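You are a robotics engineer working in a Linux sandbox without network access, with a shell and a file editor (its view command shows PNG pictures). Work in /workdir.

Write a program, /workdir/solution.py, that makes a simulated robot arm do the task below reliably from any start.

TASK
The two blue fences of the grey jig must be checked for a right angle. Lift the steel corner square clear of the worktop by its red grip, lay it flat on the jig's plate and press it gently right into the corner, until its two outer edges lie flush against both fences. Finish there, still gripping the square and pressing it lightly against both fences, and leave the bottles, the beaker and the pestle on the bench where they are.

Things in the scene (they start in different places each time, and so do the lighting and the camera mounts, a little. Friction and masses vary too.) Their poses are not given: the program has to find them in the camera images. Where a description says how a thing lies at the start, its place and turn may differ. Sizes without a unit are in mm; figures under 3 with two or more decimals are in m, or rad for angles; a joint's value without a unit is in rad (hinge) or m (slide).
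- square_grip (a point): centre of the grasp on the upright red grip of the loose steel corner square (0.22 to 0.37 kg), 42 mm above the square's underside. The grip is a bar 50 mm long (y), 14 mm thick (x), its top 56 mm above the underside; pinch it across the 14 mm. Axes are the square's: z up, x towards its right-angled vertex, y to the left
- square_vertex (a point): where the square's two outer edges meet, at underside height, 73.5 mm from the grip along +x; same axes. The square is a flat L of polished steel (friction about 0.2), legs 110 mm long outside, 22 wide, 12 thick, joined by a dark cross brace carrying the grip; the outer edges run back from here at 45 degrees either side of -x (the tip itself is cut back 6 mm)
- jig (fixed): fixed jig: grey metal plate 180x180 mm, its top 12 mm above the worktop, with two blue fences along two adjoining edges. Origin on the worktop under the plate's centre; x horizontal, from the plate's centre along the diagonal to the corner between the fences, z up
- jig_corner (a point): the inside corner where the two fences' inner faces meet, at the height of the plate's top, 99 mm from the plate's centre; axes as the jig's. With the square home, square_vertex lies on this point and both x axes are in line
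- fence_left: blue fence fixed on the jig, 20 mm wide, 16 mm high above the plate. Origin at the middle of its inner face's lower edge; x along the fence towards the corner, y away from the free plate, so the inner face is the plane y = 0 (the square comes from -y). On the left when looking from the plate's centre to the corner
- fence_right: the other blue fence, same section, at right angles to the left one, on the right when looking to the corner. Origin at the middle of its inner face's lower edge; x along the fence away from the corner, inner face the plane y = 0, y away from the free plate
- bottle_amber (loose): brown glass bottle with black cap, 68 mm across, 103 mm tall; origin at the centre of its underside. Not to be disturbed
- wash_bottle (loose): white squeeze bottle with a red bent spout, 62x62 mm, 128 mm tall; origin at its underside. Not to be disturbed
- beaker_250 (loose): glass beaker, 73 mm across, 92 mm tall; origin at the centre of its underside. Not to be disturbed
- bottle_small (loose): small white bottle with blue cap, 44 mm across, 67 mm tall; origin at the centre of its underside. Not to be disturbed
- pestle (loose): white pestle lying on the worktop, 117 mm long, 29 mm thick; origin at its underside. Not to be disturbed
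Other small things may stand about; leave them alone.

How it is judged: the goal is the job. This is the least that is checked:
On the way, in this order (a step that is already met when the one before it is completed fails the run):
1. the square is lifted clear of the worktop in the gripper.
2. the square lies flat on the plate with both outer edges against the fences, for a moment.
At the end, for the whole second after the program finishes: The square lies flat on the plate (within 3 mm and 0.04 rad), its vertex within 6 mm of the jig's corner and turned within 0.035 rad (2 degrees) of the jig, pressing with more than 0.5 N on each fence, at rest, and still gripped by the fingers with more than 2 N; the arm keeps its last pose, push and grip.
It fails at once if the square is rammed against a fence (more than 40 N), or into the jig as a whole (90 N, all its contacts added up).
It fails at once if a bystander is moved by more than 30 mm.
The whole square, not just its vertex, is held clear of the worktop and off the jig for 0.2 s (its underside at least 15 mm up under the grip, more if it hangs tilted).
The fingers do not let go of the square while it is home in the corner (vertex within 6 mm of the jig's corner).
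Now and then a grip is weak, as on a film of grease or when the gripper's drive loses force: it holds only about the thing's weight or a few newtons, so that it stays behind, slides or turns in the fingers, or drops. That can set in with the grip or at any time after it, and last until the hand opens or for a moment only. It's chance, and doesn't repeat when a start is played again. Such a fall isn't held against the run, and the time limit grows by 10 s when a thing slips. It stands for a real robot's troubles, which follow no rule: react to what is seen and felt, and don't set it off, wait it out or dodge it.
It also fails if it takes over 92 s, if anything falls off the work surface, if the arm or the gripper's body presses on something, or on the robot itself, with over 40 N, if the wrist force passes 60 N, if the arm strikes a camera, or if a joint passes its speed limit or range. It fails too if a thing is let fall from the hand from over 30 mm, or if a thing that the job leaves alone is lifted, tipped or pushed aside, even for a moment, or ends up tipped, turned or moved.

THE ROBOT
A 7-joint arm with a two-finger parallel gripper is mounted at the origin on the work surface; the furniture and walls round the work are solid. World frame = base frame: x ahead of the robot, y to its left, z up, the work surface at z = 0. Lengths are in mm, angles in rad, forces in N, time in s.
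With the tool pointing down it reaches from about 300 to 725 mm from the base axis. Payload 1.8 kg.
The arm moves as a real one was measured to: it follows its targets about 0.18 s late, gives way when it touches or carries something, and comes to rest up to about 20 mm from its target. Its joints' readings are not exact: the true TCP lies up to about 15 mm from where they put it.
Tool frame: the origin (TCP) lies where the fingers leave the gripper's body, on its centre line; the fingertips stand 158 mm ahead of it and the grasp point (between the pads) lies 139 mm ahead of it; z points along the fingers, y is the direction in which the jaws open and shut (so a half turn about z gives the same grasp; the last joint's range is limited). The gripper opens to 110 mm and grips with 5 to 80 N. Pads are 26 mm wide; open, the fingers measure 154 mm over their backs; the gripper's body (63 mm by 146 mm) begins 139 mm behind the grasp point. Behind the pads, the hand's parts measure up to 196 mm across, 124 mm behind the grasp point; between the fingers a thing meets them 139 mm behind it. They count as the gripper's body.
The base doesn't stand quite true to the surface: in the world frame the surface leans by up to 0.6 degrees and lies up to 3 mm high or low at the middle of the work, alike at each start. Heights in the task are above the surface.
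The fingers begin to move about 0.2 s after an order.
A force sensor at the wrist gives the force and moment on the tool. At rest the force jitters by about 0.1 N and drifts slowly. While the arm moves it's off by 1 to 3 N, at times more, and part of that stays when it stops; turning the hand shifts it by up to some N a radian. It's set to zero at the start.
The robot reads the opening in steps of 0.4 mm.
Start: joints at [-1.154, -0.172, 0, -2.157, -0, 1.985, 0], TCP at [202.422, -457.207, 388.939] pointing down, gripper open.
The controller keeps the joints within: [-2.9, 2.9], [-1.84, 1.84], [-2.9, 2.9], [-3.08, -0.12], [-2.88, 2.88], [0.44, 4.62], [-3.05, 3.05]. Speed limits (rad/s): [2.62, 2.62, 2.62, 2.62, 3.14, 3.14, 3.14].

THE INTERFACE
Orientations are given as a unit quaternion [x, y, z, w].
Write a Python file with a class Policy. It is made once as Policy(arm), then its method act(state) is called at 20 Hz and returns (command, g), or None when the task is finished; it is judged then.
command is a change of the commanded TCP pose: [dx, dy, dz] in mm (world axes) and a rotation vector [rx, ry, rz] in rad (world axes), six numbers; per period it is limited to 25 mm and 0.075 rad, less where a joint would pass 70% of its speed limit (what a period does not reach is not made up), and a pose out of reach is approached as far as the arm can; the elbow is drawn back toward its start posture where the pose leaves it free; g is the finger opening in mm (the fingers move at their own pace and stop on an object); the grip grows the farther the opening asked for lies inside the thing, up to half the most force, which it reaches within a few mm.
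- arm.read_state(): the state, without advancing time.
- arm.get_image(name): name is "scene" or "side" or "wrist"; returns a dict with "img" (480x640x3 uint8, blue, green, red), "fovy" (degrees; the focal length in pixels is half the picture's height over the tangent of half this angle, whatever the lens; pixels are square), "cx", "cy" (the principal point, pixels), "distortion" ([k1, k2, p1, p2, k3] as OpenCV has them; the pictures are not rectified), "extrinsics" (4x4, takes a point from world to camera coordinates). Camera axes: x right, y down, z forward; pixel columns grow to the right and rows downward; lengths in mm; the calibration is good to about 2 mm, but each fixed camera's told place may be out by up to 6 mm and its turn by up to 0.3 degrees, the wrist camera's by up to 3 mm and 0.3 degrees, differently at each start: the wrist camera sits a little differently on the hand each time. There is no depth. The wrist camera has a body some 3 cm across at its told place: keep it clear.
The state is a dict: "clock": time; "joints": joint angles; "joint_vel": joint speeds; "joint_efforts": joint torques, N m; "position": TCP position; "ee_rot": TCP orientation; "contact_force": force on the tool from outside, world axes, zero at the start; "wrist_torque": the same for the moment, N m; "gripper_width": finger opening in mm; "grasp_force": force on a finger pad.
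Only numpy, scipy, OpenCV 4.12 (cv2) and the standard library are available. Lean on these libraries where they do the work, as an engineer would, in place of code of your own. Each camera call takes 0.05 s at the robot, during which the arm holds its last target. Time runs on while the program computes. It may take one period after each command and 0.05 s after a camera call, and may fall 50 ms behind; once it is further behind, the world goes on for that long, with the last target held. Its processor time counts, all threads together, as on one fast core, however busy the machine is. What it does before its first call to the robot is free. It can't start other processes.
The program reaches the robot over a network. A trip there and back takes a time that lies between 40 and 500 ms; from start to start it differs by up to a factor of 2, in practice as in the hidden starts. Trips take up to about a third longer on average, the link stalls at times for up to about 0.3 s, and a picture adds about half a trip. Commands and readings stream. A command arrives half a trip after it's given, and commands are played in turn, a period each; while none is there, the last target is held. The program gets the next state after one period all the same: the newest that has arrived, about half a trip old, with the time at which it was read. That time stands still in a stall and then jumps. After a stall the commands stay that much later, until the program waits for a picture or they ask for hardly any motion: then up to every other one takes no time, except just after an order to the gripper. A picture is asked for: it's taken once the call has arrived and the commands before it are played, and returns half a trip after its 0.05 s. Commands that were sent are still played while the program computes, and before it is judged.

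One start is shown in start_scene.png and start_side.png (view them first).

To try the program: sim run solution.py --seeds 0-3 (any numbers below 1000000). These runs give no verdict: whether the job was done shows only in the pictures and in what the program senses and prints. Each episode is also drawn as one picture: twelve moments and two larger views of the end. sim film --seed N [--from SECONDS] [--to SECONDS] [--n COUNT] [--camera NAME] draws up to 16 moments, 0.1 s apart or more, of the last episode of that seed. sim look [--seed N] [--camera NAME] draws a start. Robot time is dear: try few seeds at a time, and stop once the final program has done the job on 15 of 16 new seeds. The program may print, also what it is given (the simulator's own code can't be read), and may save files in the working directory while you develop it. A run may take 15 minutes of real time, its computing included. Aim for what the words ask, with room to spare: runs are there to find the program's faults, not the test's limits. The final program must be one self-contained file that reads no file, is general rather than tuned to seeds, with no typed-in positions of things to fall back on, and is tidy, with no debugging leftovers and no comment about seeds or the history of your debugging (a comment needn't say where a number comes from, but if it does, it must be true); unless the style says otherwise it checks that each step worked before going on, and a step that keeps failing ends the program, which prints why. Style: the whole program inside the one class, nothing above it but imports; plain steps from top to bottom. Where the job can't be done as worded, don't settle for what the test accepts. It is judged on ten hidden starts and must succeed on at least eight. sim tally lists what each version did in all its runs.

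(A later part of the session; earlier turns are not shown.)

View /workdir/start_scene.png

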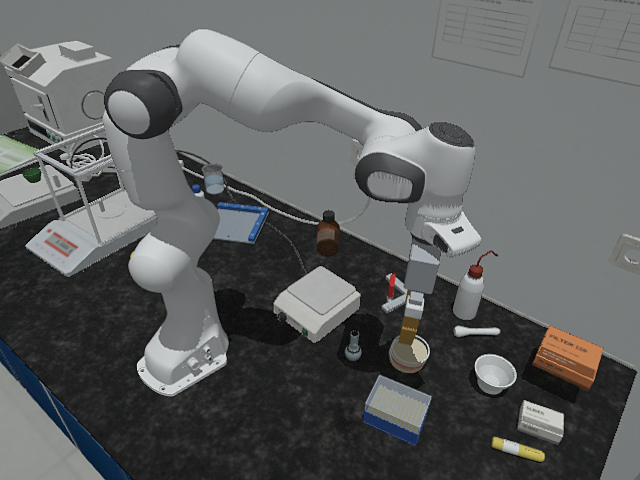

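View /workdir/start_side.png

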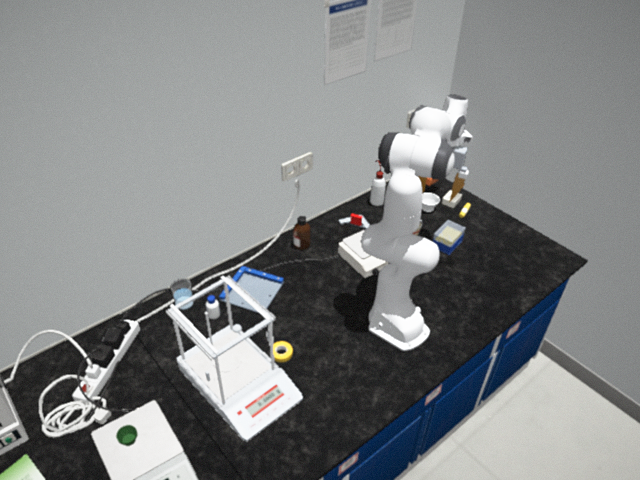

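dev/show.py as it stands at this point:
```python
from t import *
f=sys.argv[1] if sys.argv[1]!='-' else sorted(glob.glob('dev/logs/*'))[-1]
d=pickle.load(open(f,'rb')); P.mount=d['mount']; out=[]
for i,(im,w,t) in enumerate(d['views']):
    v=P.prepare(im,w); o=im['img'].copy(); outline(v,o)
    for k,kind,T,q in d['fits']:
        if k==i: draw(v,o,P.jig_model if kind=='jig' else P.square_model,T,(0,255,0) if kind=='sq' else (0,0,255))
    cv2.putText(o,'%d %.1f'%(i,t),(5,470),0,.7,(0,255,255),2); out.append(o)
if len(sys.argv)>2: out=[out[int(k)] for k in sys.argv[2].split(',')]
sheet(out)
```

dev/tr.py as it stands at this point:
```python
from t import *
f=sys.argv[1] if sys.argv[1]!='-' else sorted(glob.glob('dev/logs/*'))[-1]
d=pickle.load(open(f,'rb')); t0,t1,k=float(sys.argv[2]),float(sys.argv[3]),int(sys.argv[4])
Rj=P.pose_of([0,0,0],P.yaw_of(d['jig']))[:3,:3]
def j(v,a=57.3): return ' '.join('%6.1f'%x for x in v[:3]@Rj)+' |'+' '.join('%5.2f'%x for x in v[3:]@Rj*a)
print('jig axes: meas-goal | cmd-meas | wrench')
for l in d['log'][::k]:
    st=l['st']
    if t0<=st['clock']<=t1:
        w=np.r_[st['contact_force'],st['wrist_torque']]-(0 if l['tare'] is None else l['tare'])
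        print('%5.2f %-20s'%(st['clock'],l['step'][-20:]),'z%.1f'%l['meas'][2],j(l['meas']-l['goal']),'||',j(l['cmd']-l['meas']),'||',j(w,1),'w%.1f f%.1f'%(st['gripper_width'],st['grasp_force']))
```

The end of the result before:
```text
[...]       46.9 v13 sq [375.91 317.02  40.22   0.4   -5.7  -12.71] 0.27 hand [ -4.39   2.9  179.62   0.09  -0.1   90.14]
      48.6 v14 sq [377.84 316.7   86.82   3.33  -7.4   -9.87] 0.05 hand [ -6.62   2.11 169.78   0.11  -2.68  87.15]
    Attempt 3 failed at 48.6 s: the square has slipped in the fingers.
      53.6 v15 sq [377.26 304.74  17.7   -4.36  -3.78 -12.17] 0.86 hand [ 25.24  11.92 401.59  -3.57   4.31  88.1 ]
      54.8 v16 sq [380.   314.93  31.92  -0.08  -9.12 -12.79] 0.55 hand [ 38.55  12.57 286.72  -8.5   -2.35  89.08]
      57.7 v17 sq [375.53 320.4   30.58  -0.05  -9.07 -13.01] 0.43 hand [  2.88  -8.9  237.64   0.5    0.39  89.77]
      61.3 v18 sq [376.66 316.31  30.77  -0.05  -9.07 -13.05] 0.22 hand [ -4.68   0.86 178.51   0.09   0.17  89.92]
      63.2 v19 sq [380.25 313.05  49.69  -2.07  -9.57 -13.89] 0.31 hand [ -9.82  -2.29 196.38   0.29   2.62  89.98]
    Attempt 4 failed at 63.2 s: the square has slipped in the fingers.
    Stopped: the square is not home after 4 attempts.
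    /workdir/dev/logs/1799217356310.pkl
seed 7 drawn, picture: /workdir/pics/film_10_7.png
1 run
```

```bash
cd /workdir; python3 dev/show.py dev/logs/1799217275261.pkl 6,8,9,10,11,12,13,14,15; cp dev/sheet.png dev/s5.png; python3 dev/show.py dev/logs/1799217315862.pkl 7,8,9,10,14,15; cp dev/sheet.png dev/s6.png;  python3 dev/show.py dev/logs/1799217356310.pkl 4,5,6,7,8,9,10,13,14; cp dev/sheet.png dev/s7.png; python3 dev/tr.py dev/logs/1799217356310.pkl 19 27 4;python3 dev/tr.py dev/logs/1799217275261.pkl 37 46 4
```

View /workdir/dev/s5.png

View /workdir/dev/s6.png

View /workdir/dev/s7.png

```text
jig axes: meas-goal | cmd-meas | wrench
19.07 carry/move           z328.5   10.4  -52.7   -6.5 | 0.10 -0.52 -13.15 ||  -14.7   55.9    3.5 | 0.56 -0.41 15.11 ||   -3.2   -0.1   -2.1 | 0.03  0.22  0.06 w12.1 f40.0
19.27 carry/move           z328.0    3.8  -37.1   -7.0 | 0.44 -0.13 -8.97 ||   -6.9   37.7    4.0 | 0.22 -0.80 10.20 ||   -3.6   -1.3   -1.5 | 0.04  0.19  0.06 w12.1 f40.0
19.46 carry/move           z327.0   -3.2  -19.1   -7.1 | 0.61  0.27 -4.27 ||    0.9   18.0    1.5 | 0.05 -1.19  5.02 ||   -3.9   -1.3   -2.4 | 0.02  0.16  0.04 w12.1 f40.0
19.67 carry/move           z326.0   -7.8   -6.4   11.8 | 0.52  0.32 -1.07 ||    5.5    5.2  -23.0 | 0.14 -1.24  1.82 ||   -3.7   -0.9   -2.7 | 0.02  0.16  0.05 w12.1 f40.0
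19.85 carry/move           z323.8   -8.0   -3.6   45.9 | 0.45  0.28 -0.39 ||    5.7    2.4  -58.3 | 0.21 -1.21  1.15 ||   -3.4   -1.2   -1.8 |-0.09  0.17  0.03 w12.1 f40.0
20.07 carry/move           z305.1   -4.1   -1.3   60.9 | 0.83 -0.02 -0.10 ||    1.8    0.1  -69.7 |-0.18 -0.91  0.85 ||   -3.0   -0.5   -1.3 |-0.02  0.09  0.05 w12.1 f40.0
20.27 carry/settle/wait    z264.5   -3.5   -2.0   34.0 | 0.80  0.12  0.45 ||    1.2    0.9  -37.0 |-0.15 -1.05  0.30 ||   -3.6   -0.4   -2.2 |-0.09  0.12  0.06 w12.1 f40.0
20.45 carry/settle/wait    z233.8   -3.9   -3.0    3.3 | 0.53  0.56  0.89 ||    1.6    1.9   -6.3 | 0.12 -1.48 -0.14 ||   -3.6   -2.1   -3.7 |-0.08  0.13  0.03 w12.1 f40.0
20.68 carry/settle/wait    z219.6   -3.5   -2.8  -10.9 | 0.29  0.96  1.05 ||    1.2    1.6    7.9 | 0.37 -1.89 -0.30 ||   -3.3   -1.5   -2.9 |-0.04  0.10  0.04 w12.1 f40.0
20.86 carry/settle         z219.8   -3.6   -2.4  -10.7 | 0.35  0.89  1.11 ||    2.6    2.1   11.6 | 0.19 -2.15 -0.75 ||   -3.3   -1.3   -2.0 |-0.06  0.09  0.04 w12.1 f40.0
21.07 carry/settle         z219.8   -3.6   -2.3  -10.7 | 0.32  0.84  1.20 ||    3.9    2.9   15.5 | 0.10 -2.41 -1.26 ||   -3.5   -1.5   -2.2 |-0.02  0.12  0.05 w12.1 f40.0
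21.58 let_go/wait          z226.2   -0.1    0.2   -4.3 | 0.56 -0.22  0.52 ||    1.0    0.8   11.0 |-0.20 -1.49 -0.79 ||   -3.3   -1.3   -2.6 |-0.04  0.14  0.04 w12.1 f40.0
21.78 let_go/wait          z226.9    0.0    0.4   -3.6 | 0.62 -0.29  0.47 ||    0.9    0.6   10.2 |-0.26 -1.42 -0.74 ||   -3.4   -1.5   -2.6 |-0.08  0.19  0.06 w12.1 f40.0
21.96 et_go/lower_to_touch z226.9    0.0   -0.0   -0.0 |-0.00 -0.00 -0.00 ||    0.7    0.7    6.6 |-0.25 -1.41 -0.73 ||   -3.3   -1.5   -2.6 |-0.10  0.17  0.04 w12.1 f40.0
22.18 et_go/lower_to_touch z226.9    0.0   -0.0    0.0 |-0.01 -0.02 -0.00 ||    0.7    0.7   -0.6 |-0.24 -1.39 -0.73 ||   -3.3   -1.3   -2.6 |-0.07  0.18  0.04 w12.1 f40.0
22.38 et_go/lower_to_touch z227.0    0.0   -0.0    0.0 |-0.03 -0.05 -0.01 ||    0.7    0.7   -7.8 |-0.22 -1.36 -0.72 ||   -3.4   -1.5   -2.5 |-0.05  0.14  0.06 w12.1 f40.0
22.57 et_go/lower_to_touch z226.5    0.1   -0.2   -0.5 |-0.13 -0.08 -0.04 ||    0.6    0.9  -14.4 |-0.13 -1.33 -0.69 ||   -3.1   -1.3   -2.0 |-0.05  0.16  0.05 w12.1 f40.0
22.78 et_go/lower_to_touch z221.5    0.0   -0.6   -5.5 |-0.34  0.03 -0.06 ||    0.8    1.2  -16.0 | 0.09 -1.44 -0.67 ||   -3.0   -1.1   -2.3 |-0.04  0.16  0.07 w12.1 f40.0
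22.98 et_go/lower_to_touch z213.4    0.0   -0.6  -13.5 |-0.39  0.07 -0.06 ||    0.7    1.3  -13.1 | 0.14 -1.48 -0.67 ||   -3.6   -2.0   -2.3 |-0.04  0.18  0.05 w12.1 f40.0
23.18 et_go/lower_to_touch z205.9    0.1   -0.6  -21.1 |-0.43  0.10 -0.07 ||    0.6    1.2   -9.6 | 0.18 -1.51 -0.66 ||   -3.4   -1.1   -2.2 |-0.02  0.16  0.06 w12.1 f40.0
23.38 et_go/lower_to_touch z200.0    0.2   -0.5  -26.9 |-0.45  0.11 -0.07 ||    0.6    1.2   -7.7 | 0.20 -1.52 -0.66 ||   -3.8   -1.5   -2.5 |-0.04  0.18  0.06 w12.1 f40.0
23.58 et_go/lower_to_touch z195.8    0.3   -0.4  -31.2 |-0.46  0.11 -0.07 ||    0.5    1.1   -7.5 | 0.21 -1.52 -0.66 ||   -3.4   -1.5   -2.2 |-0.04  0.14  0.06 w12.1 f40.0
23.78 et_go/lower_to_touch z192.1    0.3   -0.4  -34.8 |-0.45  0.08 -0.08 ||    0.5    1.0   -7.8 | 0.19 -1.49 -0.65 ||   -3.9   -1.7   -0.0 |-0.13  0.21  0.05 w12.1 f40.0
23.98 et_go/lower_to_touch z191.7    0.5    0.1  -35.2 |-0.36 -0.08 -0.12 ||    0.3    0.5  -11.5 | 0.11 -1.33 -0.61 ||   -4.0   -1.9    1.0 |-0.29  0.25  0.03 w12.1 f40.0
24.18 let_go/wait          z191.3   -0.0    0.3   -0.4 | 0.09 -0.12 -0.02 ||    0.3    0.2  -11.0 |-0.01 -1.18 -0.59 ||   -4.3   -2.2    3.8 |-0.45  0.34  0.01 w12.1 f40.0
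24.37 let_go/wait          z191.1    0.1    0.5   -0.5 | 0.17 -0.23 -0.01 ||    0.2   -0.1  -10.9 |-0.09 -1.06 -0.59 ||   -4.9   -2.6    6.3 |-0.61  0.50  0.02 w12.1 f40.0
24.57 let_go/wait          z189.8    0.3    0.6   -1.9 | 0.27 -0.31 -0.02 ||    0.0   -0.1   -9.5 |-0.19 -0.98 -0.58 ||   -3.8   -1.5    0.4 |-0.04  0.15  0.04 w34.4 f0.0
24.77 let_go/wait          z182.6    0.2   -0.1   -9.1 | 0.11 -0.12 -0.08 ||    0.0    0.6   -2.3 |-0.03 -1.17 -0.52 ||   -3.4   -1.4    0.0 |-0.04  0.15  0.04 w48.0 f0.0
24.98 nd_square_again/move z180.8    0.2   -0.3  -16.7 | 0.04 -0.08 -0.09 ||    0.1    0.7    9.8 | 0.04 -1.20 -0.52 ||   -3.0   -1.5    0.3 |-0.05  0.14  0.05 w48.0 f0.0
25.18 nd_square_again/move z180.8    0.1   -0.2  -41.5 | 0.06 -0.18 -0.07 ||    0.1    0.6   38.9 | 0.02 -1.09 -0.53 ||   -3.2   -1.6    0.2 |-0.04  0.13  0.04 w48.0 f0.0
25.38 nd_square_again/move z181.3    0.2   -0.0  -81.1 | 0.12 -0.34 -0.06 ||    0.0    0.5   81.3 |-0.04 -0.93 -0.54 ||   -2.9   -1.7   -0.5 |-0.08  0.15  0.06 w48.0 f0.0
25.57 nd_square_again/move z193.6    2.1    2.2 -117.2 | 0.60 -0.94 -0.06 ||   -1.8   -1.8  118.3 |-0.53 -0.32 -0.55 ||   -3.1   -1.4   -0.4 |-0.07  0.16  0.06 w48.0 f0.0
25.77 nd_square_again/move z228.5    4.2    4.1 -130.8 | 0.32 -1.20 -0.09 ||   -3.9   -3.6  130.5 |-0.24 -0.06 -0.51 ||   -4.3   -1.3   -0.6 |-0.06  0.18  0.06 w48.0 f0.0
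25.98 nd_square_again/move z284.9    5.2    4.4 -114.5 | 0.16 -1.65 -0.21 ||   -4.9   -3.9  110.9 |-0.09  0.38 -0.40 ||   -3.6   -1.2   -1.0 |-0.05  0.17  0.05 w48.0 f0.0
26.18 nd_square_again/move z335.3    4.5    2.9  -88.9 | 0.16 -2.03 -0.34 ||   -4.2   -2.5   80.7 |-0.08  0.74 -0.26 ||   -2.8   -2.7   -0.2 |-0.08  0.20  0.06 w48.0 f0.0
26.38 nd_square_again/move z380.2    3.5    2.9  -49.8 | 0.28 -2.21 -0.53 ||   -3.2   -6.0   38.4 |-0.20  0.92 -0.07 ||   -4.3   -1.1    1.0 |-0.06  0.21  0.03 w48.0 f0.0
26.58 nd_square_again/move z407.2    3.3   26.7  -22.8 | 0.42 -2.29 -0.65 ||   -3.0  -34.0   11.4 |-0.34  0.99  0.04 ||   -3.2   -1.7    1.0 |-0.07  0.19  0.03 w48.0 f0.0
26.77 nd_square_again/move z414.8    3.9   50.5  -15.2 | 0.46 -2.29 -0.74 ||   -3.7  -51.3    3.8 |-0.38  0.99  0.14 ||   -3.8   -1.0   -0.2 |-0.00  0.21  0.04 w48.0 f0.0
26.96 nd_square_again/wait z414.7    7.0   42.6  -15.3 | 0.08 -1.76 -1.15 ||   -6.8  -42.1    3.9 | 0.00  0.47  0.55 ||   -3.4   -1.2   -0.6 | 0.07  0.19  0.06 w101.7 f0.0
jig axes: meas-goal | cmd-meas | wrench
37.17 lift/move            z191.4    0.5    0.6  -42.6 | 0.47 -0.74 -0.22 ||   -1.1   -0.8   40.0 | 0.15 -0.62  0.37 ||    2.0   -5.0   -4.2 |-0.94 -0.70  0.23 w12.1 f40.0
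37.19 lift/wait            z192.8    0.7    0.7  -42.5 | 0.50 -0.81 -0.20 ||   -1.3   -0.9   38.9 | 0.12 -0.55  0.35 ||    1.7   -5.2   -3.9 |-0.95 -0.68  0.26 w12.1 f40.0
37.58 lift/wait            z217.5    0.9    1.3  -17.7 | 1.09 -1.37  0.15 ||   -1.5   -1.5   14.1 |-0.47  0.01 -0.00 ||    1.8   -5.3   -3.1 |-0.95 -0.60  0.25 w12.1 f40.0
37.76 carry/move           z218.6    0.6    1.3  -16.6 | 1.12 -1.33  0.17 ||   -1.1   -1.5   14.5 |-0.50 -0.03 -0.03 ||    1.7   -5.0   -3.8 |-0.96 -0.62  0.24 w12.1 f40.0
38.29 carry/move           z218.6    0.4    1.2  -38.2 | 1.12 -1.27  0.16 ||   -0.9   -1.4   45.3 |-0.50 -0.09 -0.02 ||    1.8   -5.0   -3.9 |-0.98 -0.60  0.25 w12.1 f40.0
38.48 carry/move           z220.0    0.1    1.3  -82.8 | 1.17 -1.11  0.20 ||   -0.7   -1.5   89.9 |-0.54 -0.26 -0.06 ||    1.9   -5.5   -4.9 |-1.05 -0.65  0.24 w12.1 f40.0
38.67 carry/move           z238.9    1.0    2.1  -94.6 | 1.39 -0.38  0.69 ||   -1.6   -2.3   92.5 |-0.77 -0.98 -0.55 ||    1.1   -4.9   -5.4 |-1.04 -0.65  0.26 w12.1 f40.0
38.88 carry/move           z289.5    9.5   -6.9  -45.5 | 2.25  0.22  0.96 ||  -14.3   14.1   41.9 |-2.08 -2.14 -0.86 ||    2.1   -5.9   -3.5 |-0.96 -0.66  0.24 w12.1 f40.0
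39.08 carry/move           z323.3   30.3  -45.6  -11.7 | 4.79  2.17  1.17 ||  -38.0   58.0    8.1 |-4.93 -4.48 -1.10 ||    1.7   -5.7   -1.8 |-0.95 -0.62  0.22 w12.1 f40.0
39.28 carry/move           z326.4   54.1  -86.2   -8.6 | 6.88  5.90  1.10 ||  -61.4   97.7    5.0 |-6.97 -8.15 -1.02 ||    2.8   -8.0   -2.9 |-1.25 -0.64  0.28 w12.1 f40.0
39.48 carry/move           z321.2   57.6  -80.3  -13.8 | 6.41  7.09  1.02 ||  -61.3   85.6   10.2 |-6.12 -8.86 -0.90 ||    1.8   -6.5   -3.7 |-0.89 -0.63  0.21 w12.1 f40.0
39.68 carry/move           z321.4   30.9  -32.2  -12.7 | 3.81  4.57  1.16 ||  -31.5   32.0    6.2 |-3.18 -5.93 -1.02 ||    0.7   -1.5   -2.3 |-0.37 -0.20  0.18 w12.1 f40.0
39.88 carry/move           z323.7    3.8    3.6   11.4 | 1.60  1.91  1.23 ||   -4.3   -3.8  -23.8 |-0.98 -3.27 -1.08 ||   -0.6   -1.7   -3.4 |-0.13  0.10  0.18 w12.1 f40.0
40.08 carry/move           z322.1   -1.9    7.3   48.0 | 1.12  0.99  1.19 ||    1.3   -7.5  -61.1 |-0.50 -2.35 -1.04 ||    0.8   -4.2   -2.7 |-0.28 -0.01  0.19 w12.1 f40.0
40.28 carry/move           z303.4   -0.8    0.2   61.7 | 1.22  0.14  0.81 ||    0.3   -0.4  -70.0 |-0.60 -1.50 -0.66 ||    1.4   -5.0   -2.4 |-0.39  0.01  0.17 w12.1 f40.0
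40.49 carry/settle/wait    z263.7   -2.5   -2.3   30.6 | 1.16 -0.01  0.80 ||    2.0    2.1  -34.1 |-0.54 -1.35 -0.65 ||    1.0   -4.7   -3.4 |-0.41  0.05  0.17 w12.1 f40.0
40.66 carry/settle/wait    z233.9   -3.9   -2.1    0.8 | 1.00  0.44  0.83 ||    3.3    1.9   -4.4 |-0.37 -1.80 -0.68 ||    1.6   -2.6   -4.4 |-0.35  0.03  0.16 w12.1 f40.0
40.88 carry/settle         z219.4   -3.5   -1.8  -13.8 | 0.87  0.97  0.84 ||    3.2    1.8   11.4 |-0.33 -2.41 -0.77 ||    0.9   -4.5   -3.6 |-0.35  0.00  0.18 w12.1 f40.0
41.08 carry/settle         z219.6   -3.2   -1.6  -13.6 | 0.91  0.86  0.85 ||    4.1    2.2   16.1 |-0.69 -2.64 -1.08 ||    0.9   -4.5   -2.8 |-0.37  0.00  0.18 w12.1 f40.0
41.27 carry/settle         z219.6   -3.2   -1.5  -13.5 | 0.82  0.79  0.80 ||    5.3    2.7   20.9 |-0.91 -2.87 -1.34 ||    1.1   -4.4   -3.3 |-0.36  0.01  0.18 w12.1 f40.0
41.80 let_go/wait          z229.3    1.4    1.4   -3.8 | 0.61 -0.81  0.13 ||    1.2   -0.0   13.5 |-0.83 -1.38 -0.79 ||    0.9   -4.5   -3.0 |-0.34  0.06  0.18 w12.1 f40.0
41.99 let_go/wait          z230.5    1.7    1.6   -2.6 | 0.66 -0.96  0.09 ||    0.9   -0.2   12.3 |-0.88 -1.23 -0.75 ||    0.7   -4.3   -3.1 |-0.33  0.10  0.14 w12.1 f40.0
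42.20 et_go/lower_to_touch z230.6    0.0   -0.0    0.0 |-0.00 -0.00 -0.00 ||    0.8   -0.0    8.3 |-0.87 -1.22 -0.74 ||    0.5   -4.5   -3.3 |-0.35  0.13  0.15 w12.1 f40.0
42.40 et_go/lower_to_touch z230.6    0.0   -0.1    0.0 |-0.01 -0.01 -0.01 ||    0.8   -0.0    0.4 |-0.86 -1.21 -0.74 ||    0.7   -4.4   -3.2 |-0.35  0.11  0.15 w12.1 f40.0
42.60 et_go/lower_to_touch z230.6    0.1   -0.1    0.0 |-0.07 -0.05 -0.02 ||    0.8    0.0   -7.5 |-0.80 -1.18 -0.72 ||    0.4   -4.3   -3.2 |-0.35  0.13  0.15 w12.1 f40.0
42.77 et_go/lower_to_touch z229.0   -0.2   -0.4   -1.6 |-0.23  0.08 -0.04 ||    1.0    0.3  -13.7 |-0.64 -1.31 -0.70 ||    0.8   -4.3   -3.0 |-0.30  0.09  0.16 w12.1 f40.0
42.99 et_go/lower_to_touch z221.3   -1.1   -1.2   -9.2 |-0.56  0.53 -0.07 ||    2.0    1.1  -12.7 |-0.31 -1.76 -0.68 ||    0.9   -3.8   -3.1 |-0.30  0.09  0.15 w12.1 f40.0
43.19 et_go/lower_to_touch z212.8   -1.1   -1.3  -17.8 |-0.60  0.60 -0.07 ||    2.0    1.2   -9.2 |-0.27 -1.83 -0.67 ||    0.9   -4.0   -3.5 |-0.30  0.08  0.16 w12.1 f40.0
43.39 et_go/lower_to_touch z205.6   -1.0   -1.2  -24.9 |-0.63  0.64 -0.08 ||    1.8    1.2   -6.0 |-0.25 -1.87 -0.66 ||    0.9   -4.2   -3.6 |-0.28  0.07  0.15 w12.1 f40.0
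43.60 et_go/lower_to_touch z200.3   -0.9   -1.1  -30.2 |-0.64  0.66 -0.07 ||    1.7    1.0   -4.8 |-0.23 -1.89 -0.67 ||    0.8   -4.5   -3.2 |-0.27  0.10  0.15 w12.1 f40.0
43.79 et_go/lower_to_touch z196.7   -0.9   -0.9  -33.9 |-0.63  0.65 -0.07 ||    1.8    0.8   -5.1 |-0.24 -1.87 -0.67 ||    0.7   -4.2   -2.8 |-0.26  0.10  0.16 w12.1 f40.0
44.00 et_go/lower_to_touch z192.8   -1.0   -0.9  -37.7 |-0.63  0.63 -0.06 ||    1.9    0.8   -5.2 |-0.24 -1.85 -0.68 ||    0.9   -4.3   -3.2 |-0.25  0.12  0.15 w12.1 f40.0
44.20 et_go/lower_to_touch z189.7   -1.1   -0.4  -40.8 |-0.62  0.59 -0.08 ||    2.0    0.3   -6.1 |-0.25 -1.82 -0.67 ||    0.2   -4.4    0.1 |-0.44  0.32  0.14 w12.1 f40.0
44.38 let_go/wait          z189.5   -0.0    0.0   -0.0 | 0.00 -0.01  0.00 ||    2.1    0.1   -7.9 |-0.21 -1.76 -0.65 ||   -0.4   -4.5    1.5 |-0.56  0.53  0.17 w12.1 f40.0
44.60 let_go/wait          z188.8   -0.5    0.3   -0.7 | 0.03 -0.15  0.01 ||    2.6   -0.2   -7.3 |-0.23 -1.62 -0.66 ||   -1.8   -5.0    6.2 |-0.80  0.94  0.14 w12.1 f40.0
44.78 let_go/wait          z188.8   -0.4    0.4   -0.8 | 0.04 -0.20  0.01 ||    2.5   -0.3   -7.2 |-0.25 -1.57 -0.66 ||    0.7   -4.7    0.7 |-0.32  0.18  0.16 w18.9 f0.0
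45.00 let_go/wait          z184.5    1.6   -0.2   -5.1 | 0.24 -0.47 -0.15 ||    0.5    0.3   -2.9 |-0.44 -1.29 -0.50 ||    0.7   -4.5   -0.5 |-0.31  0.07  0.16 w47.6 f0.0
45.19 nd_square_again/move z182.4    1.6   -0.6   -7.7 | 0.19 -0.39 -0.18 ||    0.5    0.6    1.7 |-0.40 -1.37 -0.46 ||    0.6   -4.2    0.2 |-0.31  0.08  0.15 w48.0 f0.0
45.37 nd_square_again/move z182.4    1.5   -0.3  -22.2 | 0.20 -0.46 -0.15 ||    0.6    0.4   20.8 |-0.41 -1.28 -0.50 ||    0.8   -4.0    0.2 |-0.28  0.08  0.16 w48.0 f0.0
45.58 nd_square_again/move z182.4    1.4   -0.3  -53.8 | 0.22 -0.60 -0.14 ||    0.6    0.3   55.8 |-0.43 -1.12 -0.51 ||    0.7   -4.1    0.0 |-0.30  0.04  0.15 w48.0 f0.0
45.78 nd_square_again/move z188.3    3.1    0.8  -91.3 | 0.52 -1.29 -0.13 ||   -1.0   -0.7   95.3 |-0.74 -0.42 -0.52 ||    1.2   -4.3   -1.6 |-0.31  0.03  0.16 w48.0 f0.0
46.00 nd_square_again/move z219.5    6.0    2.1 -108.4 | 0.27 -1.50 -0.14 ||   -3.9   -2.1  112.5 |-0.49 -0.22 -0.50 ||    1.3   -4.2   -1.5 |-0.32  0.06  0.17 w48.0 f0.0
```

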